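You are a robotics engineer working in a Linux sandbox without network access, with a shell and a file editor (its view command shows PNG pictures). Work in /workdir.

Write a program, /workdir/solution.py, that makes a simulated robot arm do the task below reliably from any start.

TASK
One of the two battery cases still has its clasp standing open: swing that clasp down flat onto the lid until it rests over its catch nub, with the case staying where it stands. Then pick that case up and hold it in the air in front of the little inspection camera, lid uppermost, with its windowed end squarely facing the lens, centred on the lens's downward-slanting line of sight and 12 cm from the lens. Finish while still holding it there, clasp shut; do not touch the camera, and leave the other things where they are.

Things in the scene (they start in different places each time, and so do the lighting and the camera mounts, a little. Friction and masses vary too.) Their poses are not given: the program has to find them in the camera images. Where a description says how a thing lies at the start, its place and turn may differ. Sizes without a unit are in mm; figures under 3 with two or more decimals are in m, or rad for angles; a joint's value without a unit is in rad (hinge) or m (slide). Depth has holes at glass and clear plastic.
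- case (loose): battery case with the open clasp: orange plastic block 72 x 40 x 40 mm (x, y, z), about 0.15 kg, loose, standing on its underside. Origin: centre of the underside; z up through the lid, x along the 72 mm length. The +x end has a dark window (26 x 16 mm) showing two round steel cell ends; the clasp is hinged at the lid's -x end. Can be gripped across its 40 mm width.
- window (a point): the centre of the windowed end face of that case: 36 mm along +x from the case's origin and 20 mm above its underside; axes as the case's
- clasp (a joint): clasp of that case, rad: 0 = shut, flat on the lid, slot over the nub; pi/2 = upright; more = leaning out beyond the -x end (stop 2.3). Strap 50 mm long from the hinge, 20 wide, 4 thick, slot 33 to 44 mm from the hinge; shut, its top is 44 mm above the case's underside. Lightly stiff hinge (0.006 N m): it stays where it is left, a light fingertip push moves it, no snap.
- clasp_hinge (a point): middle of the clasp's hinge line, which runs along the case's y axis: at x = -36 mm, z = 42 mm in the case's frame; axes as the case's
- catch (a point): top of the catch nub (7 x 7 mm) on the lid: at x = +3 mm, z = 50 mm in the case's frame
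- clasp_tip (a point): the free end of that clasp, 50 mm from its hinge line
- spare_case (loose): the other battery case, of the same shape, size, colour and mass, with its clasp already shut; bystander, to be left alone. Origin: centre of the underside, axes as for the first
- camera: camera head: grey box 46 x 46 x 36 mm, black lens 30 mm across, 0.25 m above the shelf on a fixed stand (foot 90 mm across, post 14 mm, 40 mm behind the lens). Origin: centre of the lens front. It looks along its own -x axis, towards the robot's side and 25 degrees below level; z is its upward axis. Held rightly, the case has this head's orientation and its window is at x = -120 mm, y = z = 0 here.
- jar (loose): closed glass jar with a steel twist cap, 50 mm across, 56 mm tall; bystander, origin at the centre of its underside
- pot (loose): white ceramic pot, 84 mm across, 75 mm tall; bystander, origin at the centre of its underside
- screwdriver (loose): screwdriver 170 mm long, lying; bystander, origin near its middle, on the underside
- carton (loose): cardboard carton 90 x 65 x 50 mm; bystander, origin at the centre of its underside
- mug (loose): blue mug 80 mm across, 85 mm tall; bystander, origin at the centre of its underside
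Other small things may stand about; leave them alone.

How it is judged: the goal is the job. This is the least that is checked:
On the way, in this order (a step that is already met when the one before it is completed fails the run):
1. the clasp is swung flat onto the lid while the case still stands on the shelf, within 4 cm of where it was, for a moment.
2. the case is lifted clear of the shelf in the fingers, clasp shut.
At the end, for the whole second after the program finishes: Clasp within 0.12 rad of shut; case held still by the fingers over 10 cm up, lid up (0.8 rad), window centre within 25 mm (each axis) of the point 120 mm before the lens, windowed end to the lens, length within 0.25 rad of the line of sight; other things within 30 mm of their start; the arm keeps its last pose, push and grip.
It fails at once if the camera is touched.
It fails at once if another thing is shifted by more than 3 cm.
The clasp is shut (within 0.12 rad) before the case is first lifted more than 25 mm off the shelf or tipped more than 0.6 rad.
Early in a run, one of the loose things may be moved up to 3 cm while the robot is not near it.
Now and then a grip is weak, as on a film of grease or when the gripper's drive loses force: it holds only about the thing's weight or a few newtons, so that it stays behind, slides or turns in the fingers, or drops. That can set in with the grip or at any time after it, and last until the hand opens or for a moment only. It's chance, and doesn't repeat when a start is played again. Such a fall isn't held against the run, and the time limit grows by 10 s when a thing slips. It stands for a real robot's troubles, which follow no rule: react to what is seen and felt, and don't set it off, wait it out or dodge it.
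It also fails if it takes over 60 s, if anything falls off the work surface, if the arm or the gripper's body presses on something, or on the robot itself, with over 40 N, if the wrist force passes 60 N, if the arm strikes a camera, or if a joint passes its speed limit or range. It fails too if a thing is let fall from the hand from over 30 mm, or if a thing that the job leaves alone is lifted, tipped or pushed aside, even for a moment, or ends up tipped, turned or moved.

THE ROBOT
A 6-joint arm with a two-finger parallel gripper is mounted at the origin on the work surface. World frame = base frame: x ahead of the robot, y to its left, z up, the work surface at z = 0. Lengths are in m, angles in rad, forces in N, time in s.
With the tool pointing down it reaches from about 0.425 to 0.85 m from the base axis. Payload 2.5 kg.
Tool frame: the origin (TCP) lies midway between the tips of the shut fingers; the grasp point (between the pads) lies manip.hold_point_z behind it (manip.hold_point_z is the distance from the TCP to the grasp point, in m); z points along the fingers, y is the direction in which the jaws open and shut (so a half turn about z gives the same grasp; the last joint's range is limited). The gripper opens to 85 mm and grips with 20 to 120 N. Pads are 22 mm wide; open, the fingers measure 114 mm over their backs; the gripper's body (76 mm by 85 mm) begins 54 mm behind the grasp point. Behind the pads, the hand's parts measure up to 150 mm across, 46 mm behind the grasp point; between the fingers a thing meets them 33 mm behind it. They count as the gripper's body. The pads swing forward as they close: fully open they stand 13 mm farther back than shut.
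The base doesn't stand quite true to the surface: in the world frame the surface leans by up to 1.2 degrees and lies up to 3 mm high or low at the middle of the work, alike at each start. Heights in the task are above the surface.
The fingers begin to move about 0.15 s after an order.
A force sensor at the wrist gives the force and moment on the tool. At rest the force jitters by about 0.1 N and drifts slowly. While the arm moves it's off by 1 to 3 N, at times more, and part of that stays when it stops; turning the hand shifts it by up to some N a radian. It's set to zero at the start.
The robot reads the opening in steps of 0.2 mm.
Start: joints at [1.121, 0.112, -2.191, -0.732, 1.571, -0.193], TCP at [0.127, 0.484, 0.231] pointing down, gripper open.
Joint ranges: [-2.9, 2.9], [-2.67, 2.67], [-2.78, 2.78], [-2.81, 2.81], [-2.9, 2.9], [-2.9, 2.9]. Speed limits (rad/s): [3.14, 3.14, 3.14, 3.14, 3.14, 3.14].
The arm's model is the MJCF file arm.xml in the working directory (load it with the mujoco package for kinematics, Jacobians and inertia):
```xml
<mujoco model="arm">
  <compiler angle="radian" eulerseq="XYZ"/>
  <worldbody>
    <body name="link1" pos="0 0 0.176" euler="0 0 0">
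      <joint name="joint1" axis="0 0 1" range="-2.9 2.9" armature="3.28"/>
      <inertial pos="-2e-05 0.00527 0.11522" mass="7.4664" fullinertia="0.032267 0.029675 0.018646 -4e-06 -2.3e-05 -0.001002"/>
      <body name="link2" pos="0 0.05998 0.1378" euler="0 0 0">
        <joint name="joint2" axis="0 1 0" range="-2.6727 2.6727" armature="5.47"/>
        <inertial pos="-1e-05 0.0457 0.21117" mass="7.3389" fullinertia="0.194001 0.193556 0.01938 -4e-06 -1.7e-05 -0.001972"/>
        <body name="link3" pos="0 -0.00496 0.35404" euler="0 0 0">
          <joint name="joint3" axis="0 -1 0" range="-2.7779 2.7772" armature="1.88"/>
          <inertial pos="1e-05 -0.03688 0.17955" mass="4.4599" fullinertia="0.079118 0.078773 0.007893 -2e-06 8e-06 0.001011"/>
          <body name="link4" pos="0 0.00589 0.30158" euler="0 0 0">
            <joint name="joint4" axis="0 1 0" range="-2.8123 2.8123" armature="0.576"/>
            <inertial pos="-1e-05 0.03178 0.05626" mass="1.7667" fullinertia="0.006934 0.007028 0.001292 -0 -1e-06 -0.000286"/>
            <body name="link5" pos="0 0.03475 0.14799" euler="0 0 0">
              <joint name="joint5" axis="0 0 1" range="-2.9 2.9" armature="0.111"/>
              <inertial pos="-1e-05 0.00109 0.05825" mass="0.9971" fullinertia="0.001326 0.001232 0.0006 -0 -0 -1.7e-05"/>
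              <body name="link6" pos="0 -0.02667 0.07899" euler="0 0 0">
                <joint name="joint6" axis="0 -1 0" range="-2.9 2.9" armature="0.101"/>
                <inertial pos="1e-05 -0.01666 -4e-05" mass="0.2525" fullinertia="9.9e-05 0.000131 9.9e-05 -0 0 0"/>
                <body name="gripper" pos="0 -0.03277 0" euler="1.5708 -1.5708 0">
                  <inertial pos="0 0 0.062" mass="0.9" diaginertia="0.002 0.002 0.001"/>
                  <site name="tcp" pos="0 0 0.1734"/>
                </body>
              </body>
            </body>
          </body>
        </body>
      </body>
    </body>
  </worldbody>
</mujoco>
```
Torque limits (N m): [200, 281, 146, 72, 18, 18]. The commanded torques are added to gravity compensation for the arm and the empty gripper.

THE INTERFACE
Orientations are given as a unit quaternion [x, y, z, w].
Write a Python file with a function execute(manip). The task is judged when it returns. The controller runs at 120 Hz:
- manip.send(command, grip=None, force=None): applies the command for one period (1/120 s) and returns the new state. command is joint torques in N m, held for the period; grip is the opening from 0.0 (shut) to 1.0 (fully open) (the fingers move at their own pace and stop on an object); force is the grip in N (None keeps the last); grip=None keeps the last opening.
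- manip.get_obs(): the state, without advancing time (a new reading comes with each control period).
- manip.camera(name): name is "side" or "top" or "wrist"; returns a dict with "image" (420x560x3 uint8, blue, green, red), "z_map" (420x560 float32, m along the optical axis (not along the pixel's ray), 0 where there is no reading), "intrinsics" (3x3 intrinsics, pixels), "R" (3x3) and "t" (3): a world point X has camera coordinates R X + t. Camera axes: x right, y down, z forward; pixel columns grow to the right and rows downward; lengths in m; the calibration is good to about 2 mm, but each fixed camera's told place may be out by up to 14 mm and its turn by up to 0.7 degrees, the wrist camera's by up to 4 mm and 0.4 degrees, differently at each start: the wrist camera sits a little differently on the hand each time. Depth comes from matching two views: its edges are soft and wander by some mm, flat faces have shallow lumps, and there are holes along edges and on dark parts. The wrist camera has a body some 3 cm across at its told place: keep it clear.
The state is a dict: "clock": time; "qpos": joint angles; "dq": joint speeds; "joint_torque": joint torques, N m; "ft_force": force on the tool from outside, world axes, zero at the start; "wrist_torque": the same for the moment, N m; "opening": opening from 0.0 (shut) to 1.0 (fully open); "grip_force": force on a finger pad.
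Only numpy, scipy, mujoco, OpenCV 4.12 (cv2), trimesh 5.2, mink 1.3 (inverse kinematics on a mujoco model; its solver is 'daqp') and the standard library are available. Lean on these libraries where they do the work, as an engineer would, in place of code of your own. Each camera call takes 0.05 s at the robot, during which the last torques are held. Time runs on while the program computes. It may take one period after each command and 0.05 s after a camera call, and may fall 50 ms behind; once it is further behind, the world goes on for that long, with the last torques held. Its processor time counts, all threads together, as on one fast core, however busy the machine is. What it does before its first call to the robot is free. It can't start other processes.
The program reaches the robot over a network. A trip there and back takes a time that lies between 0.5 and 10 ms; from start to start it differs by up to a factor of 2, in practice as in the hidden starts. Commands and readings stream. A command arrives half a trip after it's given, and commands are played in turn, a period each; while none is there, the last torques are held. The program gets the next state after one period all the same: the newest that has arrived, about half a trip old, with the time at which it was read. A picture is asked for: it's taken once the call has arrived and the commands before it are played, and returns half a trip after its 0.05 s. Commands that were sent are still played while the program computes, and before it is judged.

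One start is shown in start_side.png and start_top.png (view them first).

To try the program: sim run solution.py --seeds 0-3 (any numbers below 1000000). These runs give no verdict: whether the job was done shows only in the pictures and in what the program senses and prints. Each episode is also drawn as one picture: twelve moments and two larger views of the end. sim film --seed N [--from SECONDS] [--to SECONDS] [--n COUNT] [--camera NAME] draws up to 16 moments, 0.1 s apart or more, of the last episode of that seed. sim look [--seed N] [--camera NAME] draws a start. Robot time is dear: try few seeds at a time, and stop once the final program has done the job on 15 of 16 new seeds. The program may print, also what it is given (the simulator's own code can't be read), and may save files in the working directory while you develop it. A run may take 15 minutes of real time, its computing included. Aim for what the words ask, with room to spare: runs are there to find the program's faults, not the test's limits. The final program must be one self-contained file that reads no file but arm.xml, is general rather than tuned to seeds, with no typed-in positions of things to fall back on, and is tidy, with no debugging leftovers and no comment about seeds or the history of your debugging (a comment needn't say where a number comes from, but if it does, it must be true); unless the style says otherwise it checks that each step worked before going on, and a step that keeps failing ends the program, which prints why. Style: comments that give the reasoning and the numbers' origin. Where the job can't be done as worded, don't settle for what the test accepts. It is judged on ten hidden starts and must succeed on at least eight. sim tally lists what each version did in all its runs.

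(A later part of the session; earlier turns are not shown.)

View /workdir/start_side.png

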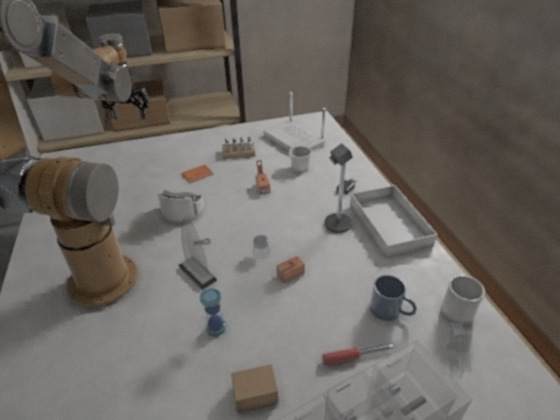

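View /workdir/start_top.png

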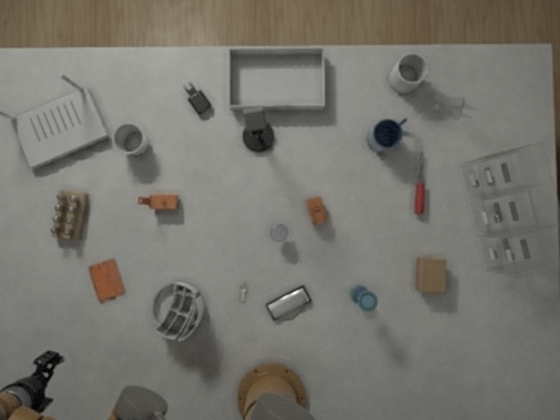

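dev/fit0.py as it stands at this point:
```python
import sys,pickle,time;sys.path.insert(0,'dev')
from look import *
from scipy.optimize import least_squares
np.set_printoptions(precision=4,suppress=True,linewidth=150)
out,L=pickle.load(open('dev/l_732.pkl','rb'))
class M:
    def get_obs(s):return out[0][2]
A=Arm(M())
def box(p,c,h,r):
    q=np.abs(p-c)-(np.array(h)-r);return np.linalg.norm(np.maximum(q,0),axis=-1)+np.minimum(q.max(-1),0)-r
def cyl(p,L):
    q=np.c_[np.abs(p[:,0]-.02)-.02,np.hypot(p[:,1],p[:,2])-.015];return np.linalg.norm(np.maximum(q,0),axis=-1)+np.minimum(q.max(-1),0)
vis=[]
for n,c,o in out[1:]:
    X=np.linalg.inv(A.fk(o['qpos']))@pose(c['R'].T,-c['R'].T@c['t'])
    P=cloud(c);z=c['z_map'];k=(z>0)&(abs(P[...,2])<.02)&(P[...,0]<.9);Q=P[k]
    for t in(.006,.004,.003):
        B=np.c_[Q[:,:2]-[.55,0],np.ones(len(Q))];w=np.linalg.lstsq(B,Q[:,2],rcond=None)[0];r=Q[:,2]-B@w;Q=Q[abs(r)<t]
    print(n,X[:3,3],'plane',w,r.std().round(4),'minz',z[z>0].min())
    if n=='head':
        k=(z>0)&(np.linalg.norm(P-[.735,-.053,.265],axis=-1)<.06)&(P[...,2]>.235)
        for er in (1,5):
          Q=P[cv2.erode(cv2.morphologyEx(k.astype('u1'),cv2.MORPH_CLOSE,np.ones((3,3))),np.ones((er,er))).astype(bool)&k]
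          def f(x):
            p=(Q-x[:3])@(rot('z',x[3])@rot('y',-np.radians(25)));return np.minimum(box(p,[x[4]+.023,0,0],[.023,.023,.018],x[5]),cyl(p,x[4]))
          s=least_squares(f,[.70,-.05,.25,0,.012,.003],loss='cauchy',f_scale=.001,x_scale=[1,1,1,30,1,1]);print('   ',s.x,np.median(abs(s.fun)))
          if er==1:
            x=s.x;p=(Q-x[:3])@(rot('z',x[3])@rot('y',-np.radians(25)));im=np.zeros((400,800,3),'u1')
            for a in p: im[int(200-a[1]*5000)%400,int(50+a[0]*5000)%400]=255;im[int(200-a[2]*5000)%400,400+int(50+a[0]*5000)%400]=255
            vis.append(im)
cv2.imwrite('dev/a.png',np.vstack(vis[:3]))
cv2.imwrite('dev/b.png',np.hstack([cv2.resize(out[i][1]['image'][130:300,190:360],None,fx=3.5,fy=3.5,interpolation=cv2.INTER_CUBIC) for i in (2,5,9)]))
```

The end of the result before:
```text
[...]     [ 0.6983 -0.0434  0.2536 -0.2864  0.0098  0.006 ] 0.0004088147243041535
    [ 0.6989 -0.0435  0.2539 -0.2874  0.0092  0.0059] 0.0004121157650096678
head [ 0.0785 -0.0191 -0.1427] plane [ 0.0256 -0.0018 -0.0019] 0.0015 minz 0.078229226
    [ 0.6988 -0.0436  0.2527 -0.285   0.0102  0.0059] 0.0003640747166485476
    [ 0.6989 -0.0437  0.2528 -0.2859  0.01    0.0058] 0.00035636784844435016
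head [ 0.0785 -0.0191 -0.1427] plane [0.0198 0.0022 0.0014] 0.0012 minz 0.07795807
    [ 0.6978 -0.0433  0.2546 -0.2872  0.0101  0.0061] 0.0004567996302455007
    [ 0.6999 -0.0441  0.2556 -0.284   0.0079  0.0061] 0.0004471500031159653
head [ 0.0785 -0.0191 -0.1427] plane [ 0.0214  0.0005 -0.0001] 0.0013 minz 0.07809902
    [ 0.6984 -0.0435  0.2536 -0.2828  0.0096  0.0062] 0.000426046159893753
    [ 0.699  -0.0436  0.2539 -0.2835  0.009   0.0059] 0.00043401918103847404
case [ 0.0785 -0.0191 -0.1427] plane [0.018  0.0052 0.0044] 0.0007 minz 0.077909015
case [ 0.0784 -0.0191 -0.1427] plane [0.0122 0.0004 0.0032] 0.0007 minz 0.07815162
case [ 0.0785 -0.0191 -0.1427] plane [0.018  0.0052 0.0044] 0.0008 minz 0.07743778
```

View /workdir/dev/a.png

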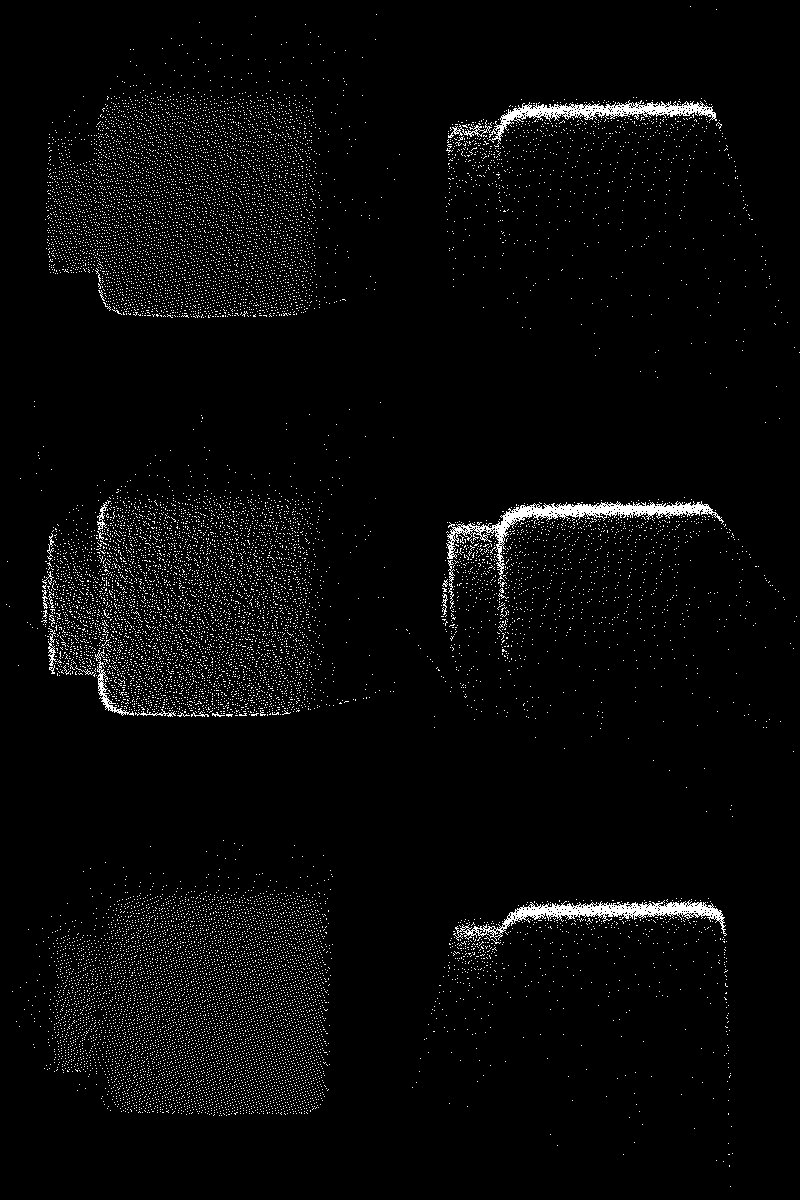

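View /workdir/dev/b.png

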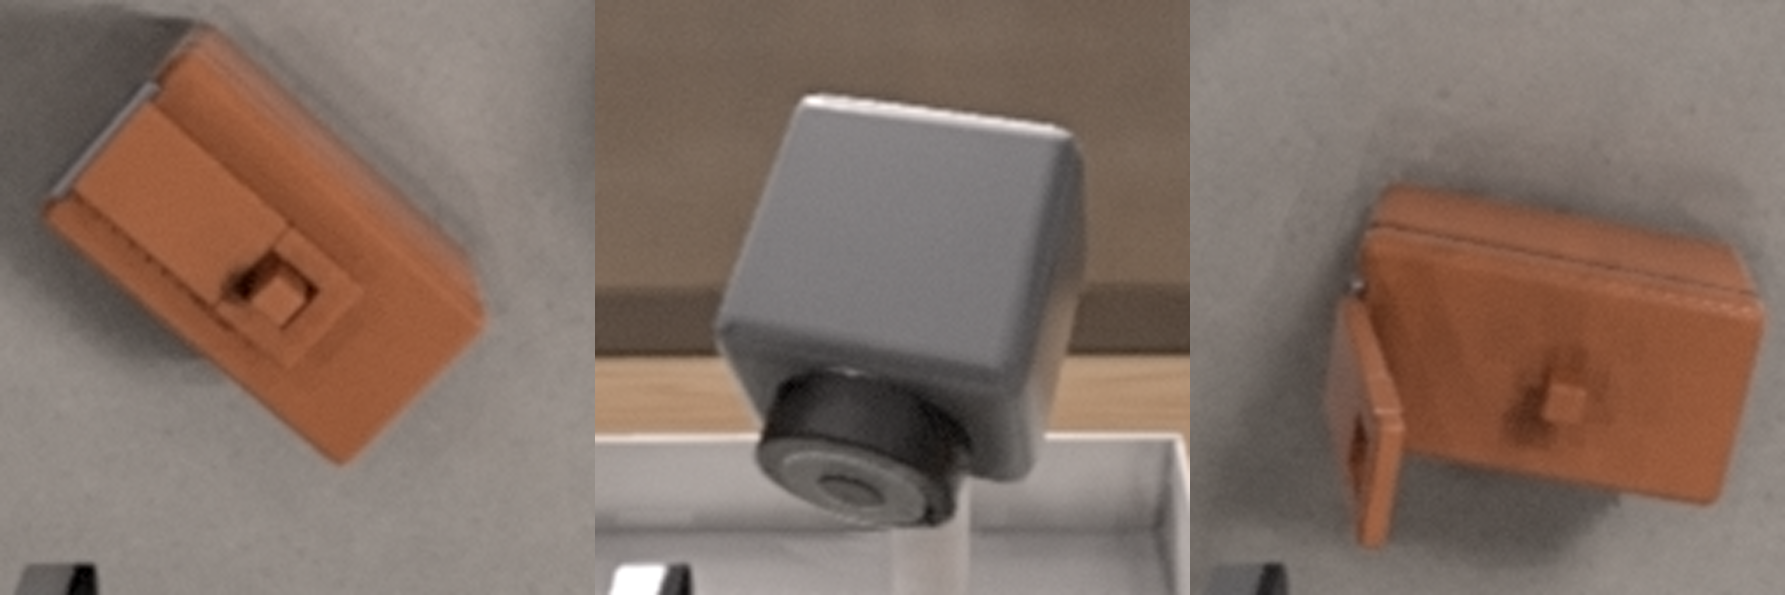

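```bash
cd /workdir; cat > solution.py <<'E'
"""Shut the open battery case's clasp, then hold the case before the inspection camera.

The fixed top camera only says roughly where things are (its told pose may be
2 to 3 cm out at the table). Whatever the hand acts on is measured with the wrist
camera, by fitting the known shapes to its depth picture. The job is a loop of
"look at the case, do the next thing it needs", so a push that fell short, a grip
that slipped and a case that fell are all met in the same way.

Poses are 4x4 matrices, in the world frame unless said otherwise; units m, rad, N, s.
"""
from dataclasses import dataclass

import cv2
import mink
import mujoco
import numpy as np
from scipy.interpolate import CubicSpline
from scipy.optimize import least_squares
from scipy.spatial.transform import Rotation

DT = 1 / 120

# The case, in its own frame (from the task's description).
BODY_CENTRE = np.array([0, 0, 0.020])
BODY_HALF = np.array([0.036, 0.020, 0.020])
WINDOW = np.array([0.036, 0, 0.020])
HINGE = np.array([-0.036, 0, 0.042])
CATCH = np.array([0.003, 0, 0.050])
STRAP_HALF = np.array([0.025, 0.010, 0.002])
STRAP_LENGTH = 0.050
CLASP_STOP = 2.3
CLASP_SHUT = 0.06            # half of the 0.12 rad that the task allows

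# The inspection camera's head, in its own frame (from the task's description,
# except the barrel's length and the edge radius, which were fitted to depth pictures).
HEAD_HALF = np.array([0.023, 0.023, 0.018])
HEAD_EDGE_RADIUS = 0.006
LENS_RADIUS = 0.015
LENS_LENGTH = 0.010
HEAD_CENTRE = np.array([LENS_LENGTH + HEAD_HALF[0], 0, 0])
LENS_HEIGHT = 0.25
HEAD_PITCH = np.radians(25)
STANDOFF = 0.120

# The hand.
STROKE = 0.085
PAD_HALF_WIDTH = 0.011
GRIP_FORCE = 70              # some 50 times the case's weight, mid-range for the gripper
DOWN = np.diag([1.0, -1.0, -1.0])   # tool pointing down, wrist camera towards +x


class StepFailed(Exception):
    """A step did not work; the case is looked at afresh and the job goes on from there."""


class Unreachable(StepFailed):
    """A pose or path is out of the arm's range or too near the inspection camera."""


class GiveUp(Exception):
    """The job cannot go on."""


# ---------------------------------------------------------------- geometry

def pose(R=np.eye(3), p=(0, 0, 0)):
    T = np.eye(4)
    T[:3, :3], T[:3, 3] = R, p
    return T


def rot(axis, angle):
    return Rotation.from_euler(axis, angle).as_matrix()


def to_world(T, points):
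    return points @ T[:3, :3].T + T[:3, 3]


def to_local(T, points):
    return (points - T[:3, 3]) @ T[:3, :3]


def raised(T, height):
    return pose(p=(0, 0, height)) @ T


def turned(T, R, pivot):
    """T after the rotation R about the point pivot, both given in T's parent frame."""
    return pose(R, pivot - R @ pivot) @ T


def difference(A, B):
    """How far two case poses are apart: distance at the window, and angle."""
    return (np.linalg.norm(to_world(A, WINDOW) - to_world(B, WINDOW)),
            Rotation.from_matrix(A[:3, :3].T @ B[:3, :3]).magnitude())


def box_distance(points, centre, half, radius=0.0):
    """Signed distance to an axis-aligned box with rounded edges."""
    d = np.abs(points - centre) - (np.asarray(half) - radius)
    return np.linalg.norm(np.maximum(d, 0), axis=1) + np.minimum(d.max(axis=1), 0) - radius


def strap_pose(angle):
    """The strap in the case's frame: origin on the hinge, x towards the tip."""
    c, s = np.cos(angle), np.sin(angle)
    return pose([[c, 0, -s], [0, 1, 0], [s, 0, c]], HINGE)


def body_distance(points):
    return box_distance(points, BODY_CENTRE, BODY_HALF, 0.003)


def case_distance(points, angle):
    nub = box_distance(points, CATCH - (0, 0, 0.010), (0.0035, 0.0035, 0.010))
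    strap = box_distance(to_local(strap_pose(angle), points), (STRAP_HALF[0], 0, 0), STRAP_HALF)
    return np.minimum(body_distance(points), np.minimum(nub, strap))


def head_distance(points):
    # A cylinder is a box in (axial, radial) coordinates.
    axial_radial = np.c_[points[:, 0], np.hypot(points[:, 1], points[:, 2])]
    barrel = box_distance(axial_radial, (LENS_LENGTH, 0), (LENS_LENGTH, LENS_RADIUS))
    return np.minimum(barrel, box_distance(points, HEAD_CENTRE, HEAD_HALF, HEAD_EDGE_RADIUS))


# ---------------------------------------------------------------- perception

class Picture:
    """One camera picture, with a world point for each pixel."""

    def __init__(self, shot):
        self.depth, self.K = shot["z_map"], shot["intrinsics"]
        self.pose = np.linalg.inv(pose(shot["R"], shot["t"]))
        v, u = np.indices(self.depth.shape, dtype=np.float32)
        rays = np.dstack([(u - self.K[0, 2]) / self.K[0, 0], (v - self.K[1, 2]) / self.K[1, 1], np.ones_like(u)])
        self.points = cv2.transform((rays * self.depth[..., None]).astype(np.float32), self.pose[:3])
        self.valid = self.depth > 0
        # The cases measure hue 10 to 11 and saturation 130 to 135 on OpenCV's scales;
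        # the table and the hand are nearly grey and the screwdriver has hue 2.
        hsv = cv2.cvtColor(shot["image"], cv2.COLOR_BGR2HSV)
        self.orange = cv2.inRange(hsv, (5, 90, 35), (16, 255, 255)) > 0

    def surface(self):
        """A frame on the work surface with z along its normal, from a trimmed plane fit."""
        p = self.points[::6, ::6][self.valid[::6, ::6]].astype(float)
        A = np.c_[p[:, :2], np.ones(len(p))]
        plane = np.zeros(3)
        for band in (0.04, 0.015, 0.007, 0.004):
            near = np.abs(p[:, 2] - A @ plane) < band
            if near.sum() < 200:
                raise StepFailed("the work surface is not in view")
            plane = np.linalg.lstsq(A[near], p[near, 2], rcond=None)[0]
        return pose(rot("xy", [plane[1], -plane[0]]), (0, 0, plane[2]))

    def heights(self, surface):
        return (self.points - surface[:3, 3].astype(np.float32)) @ surface[:3, 2].astype(np.float32)

    def blobs(self, mask, least, bridge=3):
        """The points of each patch of mask that has at least `least` pixels."""
        mask = mask & self.valid
        joined = cv2.dilate(mask.astype(np.uint8), np.ones((bridge, bridge), np.uint8))
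        labels = cv2.connectedComponents(joined)[1][mask]
        points = self.points[mask].astype(float)
        return [points[labels == i] for i in np.flatnonzero(np.bincount(labels) >= least)]

    def pixels(self, points):
        """Rows and columns (clipped to the picture) and depths of world points."""
        p = to_local(self.pose, points) @ self.K.T
        u, v = np.round(p[:, :2] / p[:, 2:]).astype(int).T
        return np.clip(v, 0, self.depth.shape[0] - 1), np.clip(u, 0, self.depth.shape[1] - 1), p[:, 2]


@dataclass
class Case:
    pose: np.ndarray
    clasp: float

    @property
    def centre(self):
        return to_world(self.pose, BODY_CENTRE)


def thinned(points, count):
    return points[np.linspace(0, len(points) - 1, min(count, len(points))).astype(int)]


def robust_fit(residuals, start, scale, **options):
    """Least squares that ignores the stray points on soft depth edges (noise is about 0.5 mm)."""
    return least_squares(residuals, start, x_scale=scale, loss="cauchy", f_scale=0.0012,
                         ftol=1e-3, max_nfev=25, **options)


def nudged(T, step):
    """The case pose T moved by step[:3] and turned by step[3:6] about the body's centre."""
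    return T @ pose(p=step[:3]) @ turned(np.eye(4), Rotation.from_rotvec(step[3:6]).as_matrix(), BODY_CENTRE)


def refine_case(points, guess):
    """Fit the case's pose and clasp angle to points, starting from a near guess."""
    def residuals(x):
        # The weak pull towards the guess settles directions that a partial view leaves free.
        pull = x[:6] * [0.3, 0.3, 0.3, 0.01, 0.01, 0.01]
        return np.r_[case_distance(to_local(nudged(guess.pose, x), points), x[6]), pull]

    fit = robust_fit(residuals, np.r_[np.zeros(6), guess.clasp], [1, 1, 1, 30, 30, 30, 30])
    # On a true fit nine points in ten or more lie within 2 mm of the shape.
    if np.mean(np.abs(fit.fun) < 0.002) < 0.75:
        raise StepFailed("what is seen does not have the case's shape")
    return Case(nudged(guess.pose, fit.x), fit.x[6])


def fit_body(points, surface):
    """Pose of the plain block, lying or on end, up to the block's symmetries."""
    local = to_local(surface, points)
    # Seen from above, the uppermost face is the level with the most points.
    counts, edges = np.histogram(local[:, 2], np.arange(0.030, 0.090, 0.004))
    top = edges[counts.argmax()] + 0.002
    face = local[np.abs(local[:, 2] - top) < 0.006, :2]
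    if len(face) < 50:
        raise StepFailed("the orange thing is too low to be a case")
    centre, (a, b), degrees = cv2.minAreaRect(face.astype(np.float32))
    R = rot("z", np.radians(degrees) + (np.pi / 2 if b > a else 0))
    on_end = top > 0.062
    if on_end:
        R = R @ rot("y", np.pi / 2)
    middle = (*centre, top - BODY_HALF[0 if on_end else 2])
    guess = surface @ pose(R, middle) @ pose(p=-BODY_CENTRE)
    fit = robust_fit(lambda x: body_distance(to_local(nudged(guess, x), points)),
                     np.zeros(6), [1, 1, 1, 30, 30, 30])
    return nudged(guess, fit.x)


def mismatch(picture, points, case):
    """How badly a candidate pose and clasp angle explain the picture (0 is perfect)."""
    stray = np.abs(case_distance(to_local(case.pose, points), case.clasp))
    cost = np.mean(np.minimum(stray / 0.004, 1) ** 2)
    # Strap and nub cannot be where the camera looks straight through.
    strap = np.array([(x, y, 0.002) for x in (0.010, 0.020, 0.030, 0.047) for y in (-0.005, 0.005)])
    probes = np.vstack([to_world(strap_pose(case.clasp), strap), [CATCH - (0, 0, 0.002)] * 4])
    v, u, depth = picture.pixels(to_world(case.pose, probes))
    cost += 0.1 * np.mean(picture.depth[v, u] > depth + 0.003)
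    # If an end faces the camera, only the windowed one is not orange in the middle.
    facing = to_local(case.pose, picture.pose[:3, 3]) - BODY_CENTRE
    if abs(facing[0]) > 0.6 * np.linalg.norm(facing):
        v, u, _ = picture.pixels(to_world(case.pose, WINDOW[None] * (np.sign(facing[0]), 1, 1)))
        cost += 0.1 * (picture.orange[v, u][0] == (facing[0] > 0))
    return cost


def find_resting_case(picture, near):
    """The case that rests nearest the point `near`, whichever way up it is."""
    surface = picture.surface()
    # The bridge joins the strap to the body across the steel hinge pin.
    blobs = picture.blobs(picture.orange & (picture.heights(surface) > 0.012), 800, bridge=7)
    gaps = [np.linalg.norm(np.median(b, axis=0)[:2] - near[:2]) for b in blobs]
    # 8 cm covers the top camera's error plus a 3 cm shift of the case.
    if not blobs or min(gaps) > 0.08:
        raise StepFailed("the case is not where it was expected")
    points = thinned(blobs[np.argmin(gaps)], 1000)
    sample = thinned(points, 400)
    body = fit_body(sample, surface)
    symmetries = [body @ turned(np.eye(4), rot("xz", [roll, yaw]), BODY_CENTRE)
                  for roll in np.arange(4) * np.pi / 2 for yaw in (0, np.pi)]
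    candidates = [Case(T, angle) for T in symmetries for angle in np.linspace(0, CLASP_STOP, 17)]
    return refine_case(points, min(candidates, key=lambda c: mismatch(picture, sample, c)))


def find_held_case(picture, expected):
    """The case between the fingers, which should be near `expected`."""
    points = picture.points[picture.orange & picture.valid].astype(float)
    points = points[np.linalg.norm(points - expected.centre, axis=1) < 0.06]
    # A held case fills many thousands of pixels.
    if len(points) < 1500:
        raise StepFailed("the case is not seen in the fingers")
    return refine_case(thinned(points, 500), expected)


def spot_cases(top):
    """Rough centres of the case-sized orange things, likeliest to have an open clasp first."""
    surface = top.surface()
    heights = top.heights(surface)
    found = []
    for blob in top.blobs(top.orange & (heights > 0.022) & (heights < 0.11), 60):
        local = to_local(surface, blob)
        width, length = sorted(cv2.minAreaRect(local[:, :2].astype(np.float32))[1])
        # 40 mm wide, unlike the 65 mm carton; with the clasp leaning out, up to 106 mm long.
        if 0.025 < width < 0.058 and length < 0.125:
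            # An open strap makes a case longer, taller, or both.
            found.append((length + np.percentile(local[:, 2], 98), np.median(blob, axis=0)))
    return [centre for _, centre in sorted(found, key=lambda f: -f[0])]


def spot_head(top):
    """Rough pose of the camera's head: a small thing that ends about 0.29 m up."""
    surface = top.surface()
    for blob in sorted(top.blobs(top.heights(surface) > LENS_HEIGHT - 0.02, 100), key=len, reverse=True):
        local = to_local(surface, blob)
        size = max(cv2.minAreaRect(local[:, :2].astype(np.float32))[1])
        roof = np.median(blob, axis=0)
        # The arm shows at this height too, but larger, higher or close to its base.
        if size < 0.11 and np.percentile(local[:, 2], 90) < LENS_HEIGHT + 0.07 and roof[0] > 0.35:
            R = rot("yz", [-HEAD_PITCH, np.arctan2(roof[1], roof[0])])
            return pose(R, roof - R @ (HEAD_CENTRE + (0, 0, HEAD_HALF[2])))
    raise GiveUp("the inspection camera is not in the top picture")


def fit_head(picture, rough):
    """The head's pose. It stands upright on the surface, so only place and yaw are free."""
    centre = to_world(rough, HEAD_CENTRE)
    points = picture.points[picture.valid].astype(float)
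    points = points[np.linalg.norm(points - centre, axis=1) < 0.08]
    if len(points) < 500:
        raise StepFailed("the inspection camera is not where it was expected")
    # The head reaches 5 to 6 cm down from its highest edge; below that is the post.
    points = thinned(points[points[:, 2] > np.percentile(points[:, 2], 99) - 0.05], 700)
    upright = picture.surface()[:3, :3]

    def head(x):
        return pose(upright @ rot("yz", [-HEAD_PITCH, x[3]]), x[:3]) @ pose(p=-HEAD_CENTRE)

    start = np.median(points, axis=0) - rough[:3, 2] * HEAD_HALF[2]
    yaw = np.arctan2(rough[1, 0], rough[0, 0])
    fit = min((robust_fit(lambda x: head_distance(to_local(head(x), points)), np.r_[start, yaw + turn],
                          [1, 1, 1, 30]) for turn in (-0.4, 0, 0.4)), key=lambda f: f.cost)
    if np.mean(np.abs(fit.fun) < 0.002) < 0.8:
        raise StepFailed("what is seen does not have the inspection camera's shape")
    return head(fit.x)


# ---------------------------------------------------------------- the arm

class Arm:
    """Kinematics, path planning round the inspection camera, and torque control."""

    # Computed-torque PID. The loop's delay is up to about 20 ms, which leaves
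    # room for some 25 rad/s of bandwidth.
    BANDWIDTH = 24.0
    INTEGRAL_RATE = 4.0
    INTEGRAL_LIMIT = np.array([8, 12, 8, 4, 1.5, 1.5])
    # Joint friction, about 85 % of what was measured on slow and fast moves.
    DRY_FRICTION = np.array([2.3, 4.9, 2.0, 1.35, 0.3, 0.3])
    VISCOUS_FRICTION = np.array([2.2, 3.0, 1.0, 0.85, 0.13, 0.14])
    JOINT_SPEED = np.array([1.2, 1.2, 1.2, 1.5, 1.5, 2.0])   # the limit is 3.14
    # Spheres (tool x, y, z, radius) that cover the fingers with a held case, the
    # linkage, the body, the wrist and the wrist camera.
    HAND = np.array([[0, 0, -0.015, 0.06], [0, 0, -0.07, 0.075], [0, 0, -0.14, 0.06],
                     [0, 0, -0.21, 0.06], [0.078, -0.019, -0.143, 0.025]])

    def __init__(self, manip):
        self.manip = manip
        self.model = mujoco.MjModel.from_xml_path("arm.xml")
        self.model.opt.gravity[:] = 0       # the robot compensates gravity itself
        self.data = mujoco.MjData(self.model)
        self.inertia = np.zeros((6, 6))
        self.ik_state = mink.Configuration(self.model)
        self.ik_task = mink.FrameTask("tcp", "site", position_cost=1.0, orientation_cost=0.3)
        self.obs = manip.get_obs()
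        self.q = self.obs["qpos"].copy()    # the commanded joint angles
        self.home = self.q.copy()
        self.integral = np.zeros(6)
        self.opening, self.force = 1.0, GRIP_FORCE
        self.head = None

    def fk(self, q):
        self.data.qpos[:] = q
        mujoco.mj_kinematics(self.model, self.data)
        return pose(self.data.site_xmat[0].reshape(3, 3), self.data.site_xpos[0])

    def tool(self):
        """The tool's measured pose."""
        return self.fk(self.obs["qpos"])

    def ik(self, T, seed=None):
        """Joint angles for the tool pose T: next to seed, or else in the start's posture."""
        if seed is None:
            base = np.arctan2(T[1, 3], T[0, 3])
            q = np.r_[base, self.home[1:5], (base - np.arctan2(T[1, 0], T[0, 0]) + np.pi) % (2 * np.pi) - np.pi]
        else:
            q = seed
        self.ik_state.update(q)
        self.ik_task.set_target(mink.SE3.from_matrix(T))
        for _ in range(20):
            if np.abs(self.ik_task.compute_error(self.ik_state)).max() < 5e-5:
                break
            step = mink.solve_ik(self.ik_state, [self.ik_task], 1.0, "daqp", damping=1e-6, limits=[])
            self.ik_state.integrate_inplace(step / max(1.0, np.abs(step).max() / 0.5), 1.0)
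        else:
            raise Unreachable("a pose is out of reach")
        q = self.ik_state.q.copy()
        if seed is None:
            q[5] = (q[5] + np.pi) % (2 * np.pi) - np.pi
        if np.any(np.abs(q) > self.model.jnt_range[:, 1] - 0.05):
            raise Unreachable("a pose is beyond a joint's range")
        if self.clearance(q) < 0.005:
            raise Unreachable("a pose is too near the inspection camera or the arm's base")
        return q

    def clearance(self, q):
        """The least gap between hand and inspection camera, and between forearm and base."""
        spheres = to_world(self.fk(q), self.HAND[:, :3])
        centre = to_world(self.head, HEAD_CENTRE)
        to_head = np.linalg.norm(spheres - centre, axis=1) - 0.04
        # The post is under the head, and up to 1 cm off its centre.
        offset = spheres - centre
        offset[:, 2] = np.maximum(offset[:, 2], 0)
        to_post = np.linalg.norm(offset, axis=1) - 0.02
        # At the stated inner reach joint 4 is 0.2 m from the base axis; allow 3 cm less.
        to_base = np.hypot(*self.data.body("link4").xpos[:2]) - 0.17
        return min(np.min(np.minimum(to_head, to_post) - self.HAND[:, 3]), to_base)

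    def solve(self, poses, seed=None):
        """Joint angles along a chain of tool poses."""
        path = []
        for T in poses:
            seed = self.ik(T, seed)
            path.append(seed)
        return path

    def tick(self, speed=np.zeros(6), acceleration=np.zeros(6)):
        """Track the commanded joint angles for one period."""
        self.data.qpos[:], self.data.qvel[:] = self.obs["qpos"], speed
        mujoco.mj_forward(self.model, self.data)
        mujoco.mj_fullM(self.model, self.data, self.inertia)
        # The reading is about a period and a half older than the command will be.
        error = self.q - 1.5 * DT * speed - self.obs["qpos"]
        spring = self.BANDWIDTH ** 2 * self.inertia @ error
        self.integral = np.clip(self.integral + self.INTEGRAL_RATE * DT * spring,
                                -self.INTEGRAL_LIMIT, self.INTEGRAL_LIMIT)
        torque = (spring + self.integral + self.data.qfrc_bias
                  + self.inertia @ (acceleration + 1.6 * self.BANDWIDTH * (speed - self.obs["dq"]))
                  + self.DRY_FRICTION * np.tanh(speed / 0.01) + self.VISCOUS_FRICTION * speed)
        self.obs = self.manip.send(torque, self.opening, self.force)

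    def wait(self, seconds):
        for _ in range(round(seconds / DT)):
            self.tick()

    def coast(self):
        """Leave the resting arm to its joint friction, which holds it while the program computes."""
        self.integral[:] = 0
        self.obs = self.manip.send(np.zeros(6), self.opening, self.force)

    def picture(self, camera):
        self.wait(0.15)
        self.coast()
        return Picture(self.manip.camera(camera))

    def follow(self, path, speed, stop=None, braking=DT):
        """Go through the joint angles in path with the tool no faster than about speed.

        If stop() turns true, halt within `braking` seconds and return True.
        """
        path = np.array([self.q, *path])
        places = np.array([self.fk(q)[:3, 3] for q in path])
        legs = np.maximum(np.linalg.norm(np.diff(places, axis=0), axis=1) / speed,
                          np.max(np.abs(np.diff(path, axis=0)) / self.JOINT_SPEED, axis=1))
        knots = np.r_[0, np.cumsum(legs + 1e-4)]
        spline = CubicSpline(knots, path, bc_type="natural")
        # The pace rises and falls as a half cosine, and is steady in between.
        ramp = min(0.45, 0.15 + speed)
        duration = max(knots[-1], ramp) + ramp
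        t = np.arange(0, duration + DT, DT)
        pace = np.sin(np.pi / 2 * np.clip(np.minimum(t, duration - t) / ramp, 0, 1)) ** 2
        pace *= knots[-1] / (pace.sum() * DT)
        progress, last, brake, stopped = 0.0, 0.0, 1.0, False
        for planned in pace:
            stopped = stopped or bool(stop and stop())
            if stopped:
                brake -= DT / braking
                if brake <= 0:
                    break
            now = planned * brake
            progress += now * DT
            self.q, slope = spline(progress), spline(progress, 1)
            self.tick(slope * now, spline(progress, 2) * now ** 2 + slope * (now - last) / DT)
            last = now
        return stopped

    def line(self, T, speed, stop=None, braking=DT):
        """Move the tool straight to the pose T."""
        start, goal = self.fk(self.q), T
        turn = Rotation.from_matrix(start[:3, :3].T @ goal[:3, :3]).as_rotvec()
        shift = goal[:3, 3] - start[:3, 3]
        count = 1 + int(max(np.linalg.norm(shift) / 0.03, np.linalg.norm(turn) / 0.2))
        poses = [pose(start[:3, :3] @ Rotation.from_rotvec(s * turn).as_matrix(), start[:3, 3] + s * shift)
                 for s in np.linspace(0, 1, count + 1)[1:]]
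        return self.follow(self.solve(poses, self.q), speed, stop, braking)

    def travel(self, goal, speed=0.5, stop=None):
        """Go to the joint angles goal, above the things on the table and clear of the camera."""
        start = self.q
        heights = [self.fk(q)[2, 3] for q in (start, goal)]

        def gap(route):
            steps = np.vstack([np.linspace(a, b, 14) for a, b in zip([start, *route], route)])
            if min(self.fk(q)[2, 3] for q in steps) < min(heights) - 0.02:
                return -1.0
            return min(self.clearance(q) for q in steps)

        def routes():
            yield [goal]
            # The wrist camera sticks out, so it matters where the hand is turned.
            yield [np.r_[start[:5], goal[5]], goal]
            yield [np.r_[goal[:5], start[5]], goal]
            # Over the top: the head ends 0.3 m up.
            yield [*(self.ik(raised(self.fk(q), max(0, 0.40 - z)), q)
                     for q, z in zip((start, goal), heights)), goal]

        wanted = 0.8 * min(0.04, self.clearance(start), self.clearance(goal))
        for route in routes():
            if gap(route) >= wanted:
                return any(self.follow([q], speed, stop, braking=0.25) for q in route)
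        raise Unreachable("there is no way past the inspection camera")

    def contact(self, newtons):
        """A test for the wrist force having changed by more than newtons from now."""
        zero = self.obs["ft_force"].copy()
        return lambda: np.linalg.norm(self.obs["ft_force"] - zero) > newtons

    def width(self):
        return self.obs["opening"] * STROKE

    def set_fingers(self, width):
        """Order a finger opening and wait until the fingers have come to rest."""
        self.opening = width / STROKE
        self.wait(0.25)     # they start 0.15 s after the order
        for _ in range(20):
            before = self.width()
            self.wait(0.1)
            if abs(self.width() - before) < 0.0003:
                break


# ---------------------------------------------------------------- the job

def first_reachable(plan, options, what):
    """plan(option) for the first option that the arm can carry out."""
    for option in options:
        try:
            return plan(option)
        except Unreachable:
            continue
    raise Unreachable(f"the arm cannot reach to {what}")


def fingertip_arc(angle):
    """Where the shut fingers' tip goes, in the case's frame, to swing the clasp down.

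    The pads' 22 mm side lies along the strap. While the strap leans outwards the
    fingers' flank carries its tip along the tip's own circle: rubbing there could
    jam, and drag the case. Past upright the fingers' leading edge rides on the
    strap, and ends 27 mm from the hinge, 8 mm short of the nub.
    """
    overlap, end_radius, run_up = 0.017, 0.027, 0.011

    def leading_edge(a):
        if a > np.pi / 2:
            return to_world(strap_pose(a), np.array([STRAP_LENGTH, 0, STRAP_HALF[2]])) - (0, 0, overlap)
        radius = np.interp(a, [0.5, np.pi / 2], [end_radius, STRAP_LENGTH - overlap])
        return to_world(strap_pose(a), np.array([radius, 0, STRAP_HALF[2]]))

    # The arc stops 0.3 rad (8 mm) above the lid; the rest is done by feel.
    first = max(angle, 0.6)
    edges = [leading_edge(a) for a in np.linspace(first, 0.3, 2 + int(first / 0.25))]
    # Come in from behind the strap, with a run-up of twice the wrist camera's error.
    behind = np.array([-1.0, 0, 0]) if first > np.pi / 2 else strap_pose(first)[:3, 2]
    return [edge - (PAD_HALF_WIDTH, 0, 0) for edge in [edges[0] + run_up * behind, *edges]]


class Job:
    # Tool pose in the case's frame for the final grip: over the centre of mass,
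    # wrist camera on the window's side. (With the camera on the hinge's side, joint 6
    # would need about half a turn to present the case, which it lacks.) With the TCP
    # 8 mm up, the nub is 10 mm short of the hand's inner parts.
    GRIP = pose(DOWN, (0, 0, 0.008))
    VIEW_DISTANCE = 0.26     # keeps the fingertips 14 cm up, well over the 9 cm strap and mug
    CARRY_HEIGHT = 0.13      # of the case's underside, likewise
    TRIES = 3                # for each kind of step

    def __init__(self, manip):
        self.arm = Arm(manip)
        wrist = self.arm.picture("wrist")
        self.mount = np.linalg.inv(self.arm.tool()) @ wrist.pose    # wrist camera in the tool frame
        self.bystanders = []    # centres of the orange things that are not our case
        self.place = None       # where our case was last known to be

    def log(self, text):
        print(f"{self.arm.obs['clock']:5.1f} s  {text}")

    # ---- looking

    def view(self, point, yaws, tilt, distance):
        """A wrist picture centred on point, from the first of the tool yaws that is in reach."""
        def plan(option):
            yaw, lean = option
            R = rot("yz", [-lean, yaw]) @ DOWN
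            return self.arm.ik(pose(R, point - R @ to_world(self.mount, np.array([0, 0, distance]))))

        self.arm.opening = 1.0      # open fingers leave the middle of the picture free
        self.arm.travel(first_reachable(plan, [(yaw, tilt) for yaw in yaws], "take a picture"))
        if self.arm.width() < 0.06:
            self.arm.set_fingers(STROKE)
        return self.arm.picture("wrist")

    def measure_head(self):
        rough = self.arm.head
        centre = to_world(rough, HEAD_CENTRE)
        # From the robot's side, where both the head's top and the lens show.
        for tilt in (0.9, 0.7, 1.0):
            try:
                self.arm.head = fit_head(self.view(centre, [np.arctan2(centre[1], centre[0])], tilt, 0.31), rough)
                self.log(f"lens at {self.arm.head[:3, 3].round(3)}")
                return
            except StepFailed as failure:
                self.log(failure)
        raise GiveUp("the inspection camera could not be measured")

    def glance(self, point):
        """Measure a case of which only the rough place is known."""
        yaws = np.arctan2(point[1], point[0]) + np.array([0, 1.5, -1.5, 2.5])
        return find_resting_case(self.view(point, yaws, 0, self.VIEW_DISTANCE + 0.03), point)

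    def inspect(self, case):
        """Measure a case from straight above, if possible from the window's side as for the grip."""
        yaws = np.arctan2(case.pose[1, 0], case.pose[0, 0]) + np.array([0, np.pi, 1.5, -1.5])
        case = find_resting_case(self.view(case.centre, yaws, 0, self.VIEW_DISTANCE), case.centre)
        self.place = case.centre
        self.log(f"case at {case.centre.round(3)}, lid up {case.pose[2, 2]:.2f}, clasp at {case.clasp:.2f} rad")
        return case

    def choose_case(self, spots):
        """The case whose clasp is open."""
        for i, spot in enumerate(spots):
            try:
                case = self.glance(spot)
            except StepFailed as failure:
                self.log(failure)
                continue
            if case.clasp > 0.3:
                self.bystanders = spots[:i] + spots[i + 1:]
                return case
        raise GiveUp("no case with an open clasp was found")

    def recover_case(self):
        """Find our case again after a failed step."""
        arm = self.arm
        arm.set_fingers(max(arm.width(), arm.opening * STROKE))
        tool = arm.fk(arm.q)
        if tool[2, 3] < 0.14:
            arm.line(raised(tool, 0.14 - tool[2, 3]), 0.25)
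        try:
            case = self.glance(self.place)
            if self.is_ours(case.centre):
                return case
        except StepFailed as failure:
            self.log(failure)
        # It has rolled away: clear the top camera's view and look for it there.
        arm.travel(arm.home)
        spots = [spot for spot in spot_cases(arm.picture("top")) if self.is_ours(spot)]
        if not spots:
            raise GiveUp("the case is nowhere to be seen")
        return self.glance(min(spots, key=lambda spot: np.linalg.norm(spot - self.place)))

    def is_ours(self, centre):
        return all(np.linalg.norm((centre - other)[:2]) > 0.055 for other in self.bystanders)

    # ---- the clasp

    def shut_clasp(self, case):
        arm = self.arm
        arc = fingertip_arc(case.clasp)
        above = np.r_[arc[0][:2], 0.115]    # 2 cm over the tip of an upright strap

        def plan(flip):
            poses = [case.pose @ pose(rot("z", flip) @ DOWN, p) for p in [above, *arc]]
            return poses, arm.solve(poses)

        poses, path = first_reachable(plan, (0, np.pi), "the clasp")
        arm.opening = 0.0
        arm.travel(path[0])
        arm.set_fingers(0.0)
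        # The wrist force is up to 3 N out while moving; the hinge takes only 0.2 N.
        if arm.line(poses[1], 0.12, arm.contact(7)):
            raise StepFailed("the fingers met something on the way down behind the clasp")
        arm.follow(path[2:], 0.06, arm.contact(8))
        arm.wait(0.1)
        # Down until the strap is felt to lie on the lid.
        pressed = arm.line(raised(arm.fk(arm.q), -0.016), 0.012, arm.contact(4))
        arm.wait(0.1)
        arm.line(raised(arm.fk(arm.q), 0.075), 0.2)
        self.log("clasp pressed down" if pressed else "the lid was not felt")

    # ---- gripping

    def grip(self, case, hold, width):
        """Close the fingers on the case, with the tool at `hold` in the case's frame."""
        arm = self.arm
        target = case.pose @ hold
        approach = target @ pose(p=(0, 0, -0.10))
        # 12 mm of room each side is twice the wrist camera's error, and spares the neighbours.
        arm.opening = min(1.0, (width + 0.024) / STROKE)
        arm.travel(arm.solve([target, approach])[-1])
        if arm.line(target, 0.12, arm.contact(8)):
            raise StepFailed("the fingers met something on the way down to the case")
        arm.set_fingers(0.0)
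        if abs(arm.width() - width) > 0.005:
            self.let_go(width)
            raise StepFailed("the fingers did not close on the case")

    def let_go(self, width):
        self.arm.set_fingers(min(STROKE, width + 0.024))
        self.arm.line(self.arm.fk(self.arm.q) @ pose(p=(0, 0, -0.10)), 0.2)

    def held(self, hold):
        """The case as the wrist camera sees it in the fingers, in the tool's frame."""
        picture = self.arm.picture("wrist")
        tool = picture.pose @ np.linalg.inv(self.mount)
        case = find_held_case(picture, Case(tool @ np.linalg.inv(hold), 0.0))
        return Case(np.linalg.inv(tool) @ case.pose, case.clasp)

    def presented_pose(self):
        """Where the case has to be."""
        return self.arm.head @ pose(p=np.array([-STANDOFF, 0, 0]) - WINDOW)

    def present(self, case):
        arm = self.arm
        goal = self.presented_pose()
        self.grip(case, self.GRIP, 0.04)
        self.log(f"gripped {arm.width()} {arm.obs['grip_force']}")
        h0 = self.held(self.GRIP)
        self.log(difference(h0.pose, np.linalg.inv(self.GRIP)))
        arm.line(raised(arm.fk(arm.q), self.CARRY_HEIGHT), 0.25)
        h = self.held(self.GRIP)
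        self.log((difference(h.pose, h0.pose), h.clasp))
        arm.travel(arm.ik(goal @ np.linalg.inv(h.pose)), 0.3)
        for _ in range(3):
            h = self.held(self.GRIP)
            self.log((difference(h.pose, h0.pose), h.clasp, difference(arm.tool() @ h.pose, goal)))
            arm.wait(0.2)

    def run(self):
        top = self.arm.picture("top")
        self.arm.head = spot_head(top)
        spots = spot_cases(top)
        self.measure_head()
        case = self.inspect(self.choose_case(spots))
        self.shut_clasp(case)
        case = self.inspect(case)
        self.present(case)


def execute(manip):
    try:
        Job(manip).run()
    except GiveUp as reason:
        print(f"Giving up: {reason}")
E
cat > dev/off.py <<'E'
import sys,pickle,time;sys.path.insert(0,'.')
from solution import *
np.set_printoptions(precision=4,suppress=True,linewidth=150)
out,L=pickle.load(open('dev/l_732.pkl','rb'))
t=time.time();top=Picture(out[0][1]);print('pic',time.time()-t);h=spot_head(top);sp=spot_cases(top);print(h,sp,time.time()-t)
for i,(n,c,o) in enumerate(out[1:]):
    t=time.time();p=Picture(c)
    if n=='head': H=fit_head(p,h);print(H[:3,3],H[:3,0],time.time()-t)
    else:
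        C=find_resting_case(p,sp[1 if i<4 else 0]);print(C.centre,C.pose[:3,0],C.pose[:3,2],C.clasp,time.time()-t)
E
OMP_NUM_THREADS=1 python dev/off.py
cat > dev/rec.py <<'E'
# development wrapper: records every state and picture
import sys,pickle,time,traceback;sys.path.insert(0,'.')
import numpy as np, solution as S
class Rec:
    def __init__(s,m): s.m=m;s.L=[];s.P=[];s.hold_point_z=m.hold_point_z;s.job=None
    def get_obs(s): return s.m.get_obs()
    def send(s,t,g=None,f=None):
        o=s.m.send(t,g,f);s.L.append(np.r_[o['clock'],o['qpos'],s.job.arm.q if s.job else o['qpos'],o['ft_force'],o['wrist_torque'],o['opening'],o['grip_force'],g,t]);return o
    def camera(s,n):
        c=s.m.camera(n);s.P.append((n,c,s.L[-1]));return c
def run(manip,Job):
    r=Rec(manip)
    try:
        r.job=Job(r);r.job.run()
    except Exception: print(traceback.format_exc()[-700:])
    name='dev/r_%d.pkl'%(time.time_ns()//1000%10**9);print(name)
    pickle.dump((np.array(r.L),r.P),open(name,'wb'))
def execute(manip): run(manip,S.Job)
E
```

```text
pic 0.2494335174560547
[[ 0.9041  0.0699 -0.4216  0.7101]
 [-0.0633  0.9976  0.0295 -0.0497]
 [ 0.4226  0.      0.9063  0.2558]
 [ 0.      0.      0.      1.    ]] [array([ 0.4618, -0.1276,  0.0438]), array([0.4988, 0.2751, 0.0447])] 0.27202391624450684
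[0.4848 0.2748 0.0238] [-0.8268  0.559   0.0627] [-0.0419  0.05   -0.9979] 0.0 0.17522215843200684
[0.4897 0.272  0.0219] [ 0.8256 -0.564   0.0174] [-0.0175  0.0053  0.9998] 0.09564072447418692 0.2431185245513916
[0.4853 0.2747 0.0219] [ 0.822  -0.5694  0.0114] [-0.0152 -0.0019  0.9999] 0.007186144990519778 0.21410369873046875
[ 0.6984 -0.0433  0.253 ] [ 0.8606 -0.2587  0.4387] 0.12331557273864746
[ 0.699  -0.0439  0.2525] [ 0.8668 -0.2486  0.4322] 0.07176089286804199
[ 0.6979 -0.0432  0.254 ] [ 0.8604 -0.2592  0.4388] 0.07338643074035645
[ 0.6984 -0.0436  0.2531] [ 0.8626 -0.2522  0.4386] 0.07108187675476074
[ 0.4542 -0.1455  0.0217] [ 0.6767 -0.7362  0.0113] [-0.0203 -0.0033  0.9998] 1.327497391066532 0.08766555786132812
[ 0.4552 -0.1495  0.0218] [ 0.6738 -0.7389  0.0075] [-0.0154 -0.0039  0.9999] 1.3250126406934033 0.09537839889526367
[ 0.4543 -0.1454  0.0217] [ 0.6748 -0.7379  0.0113] [-0.0229 -0.0056  0.9997] 1.3311335942956293 0.08686709403991699
```

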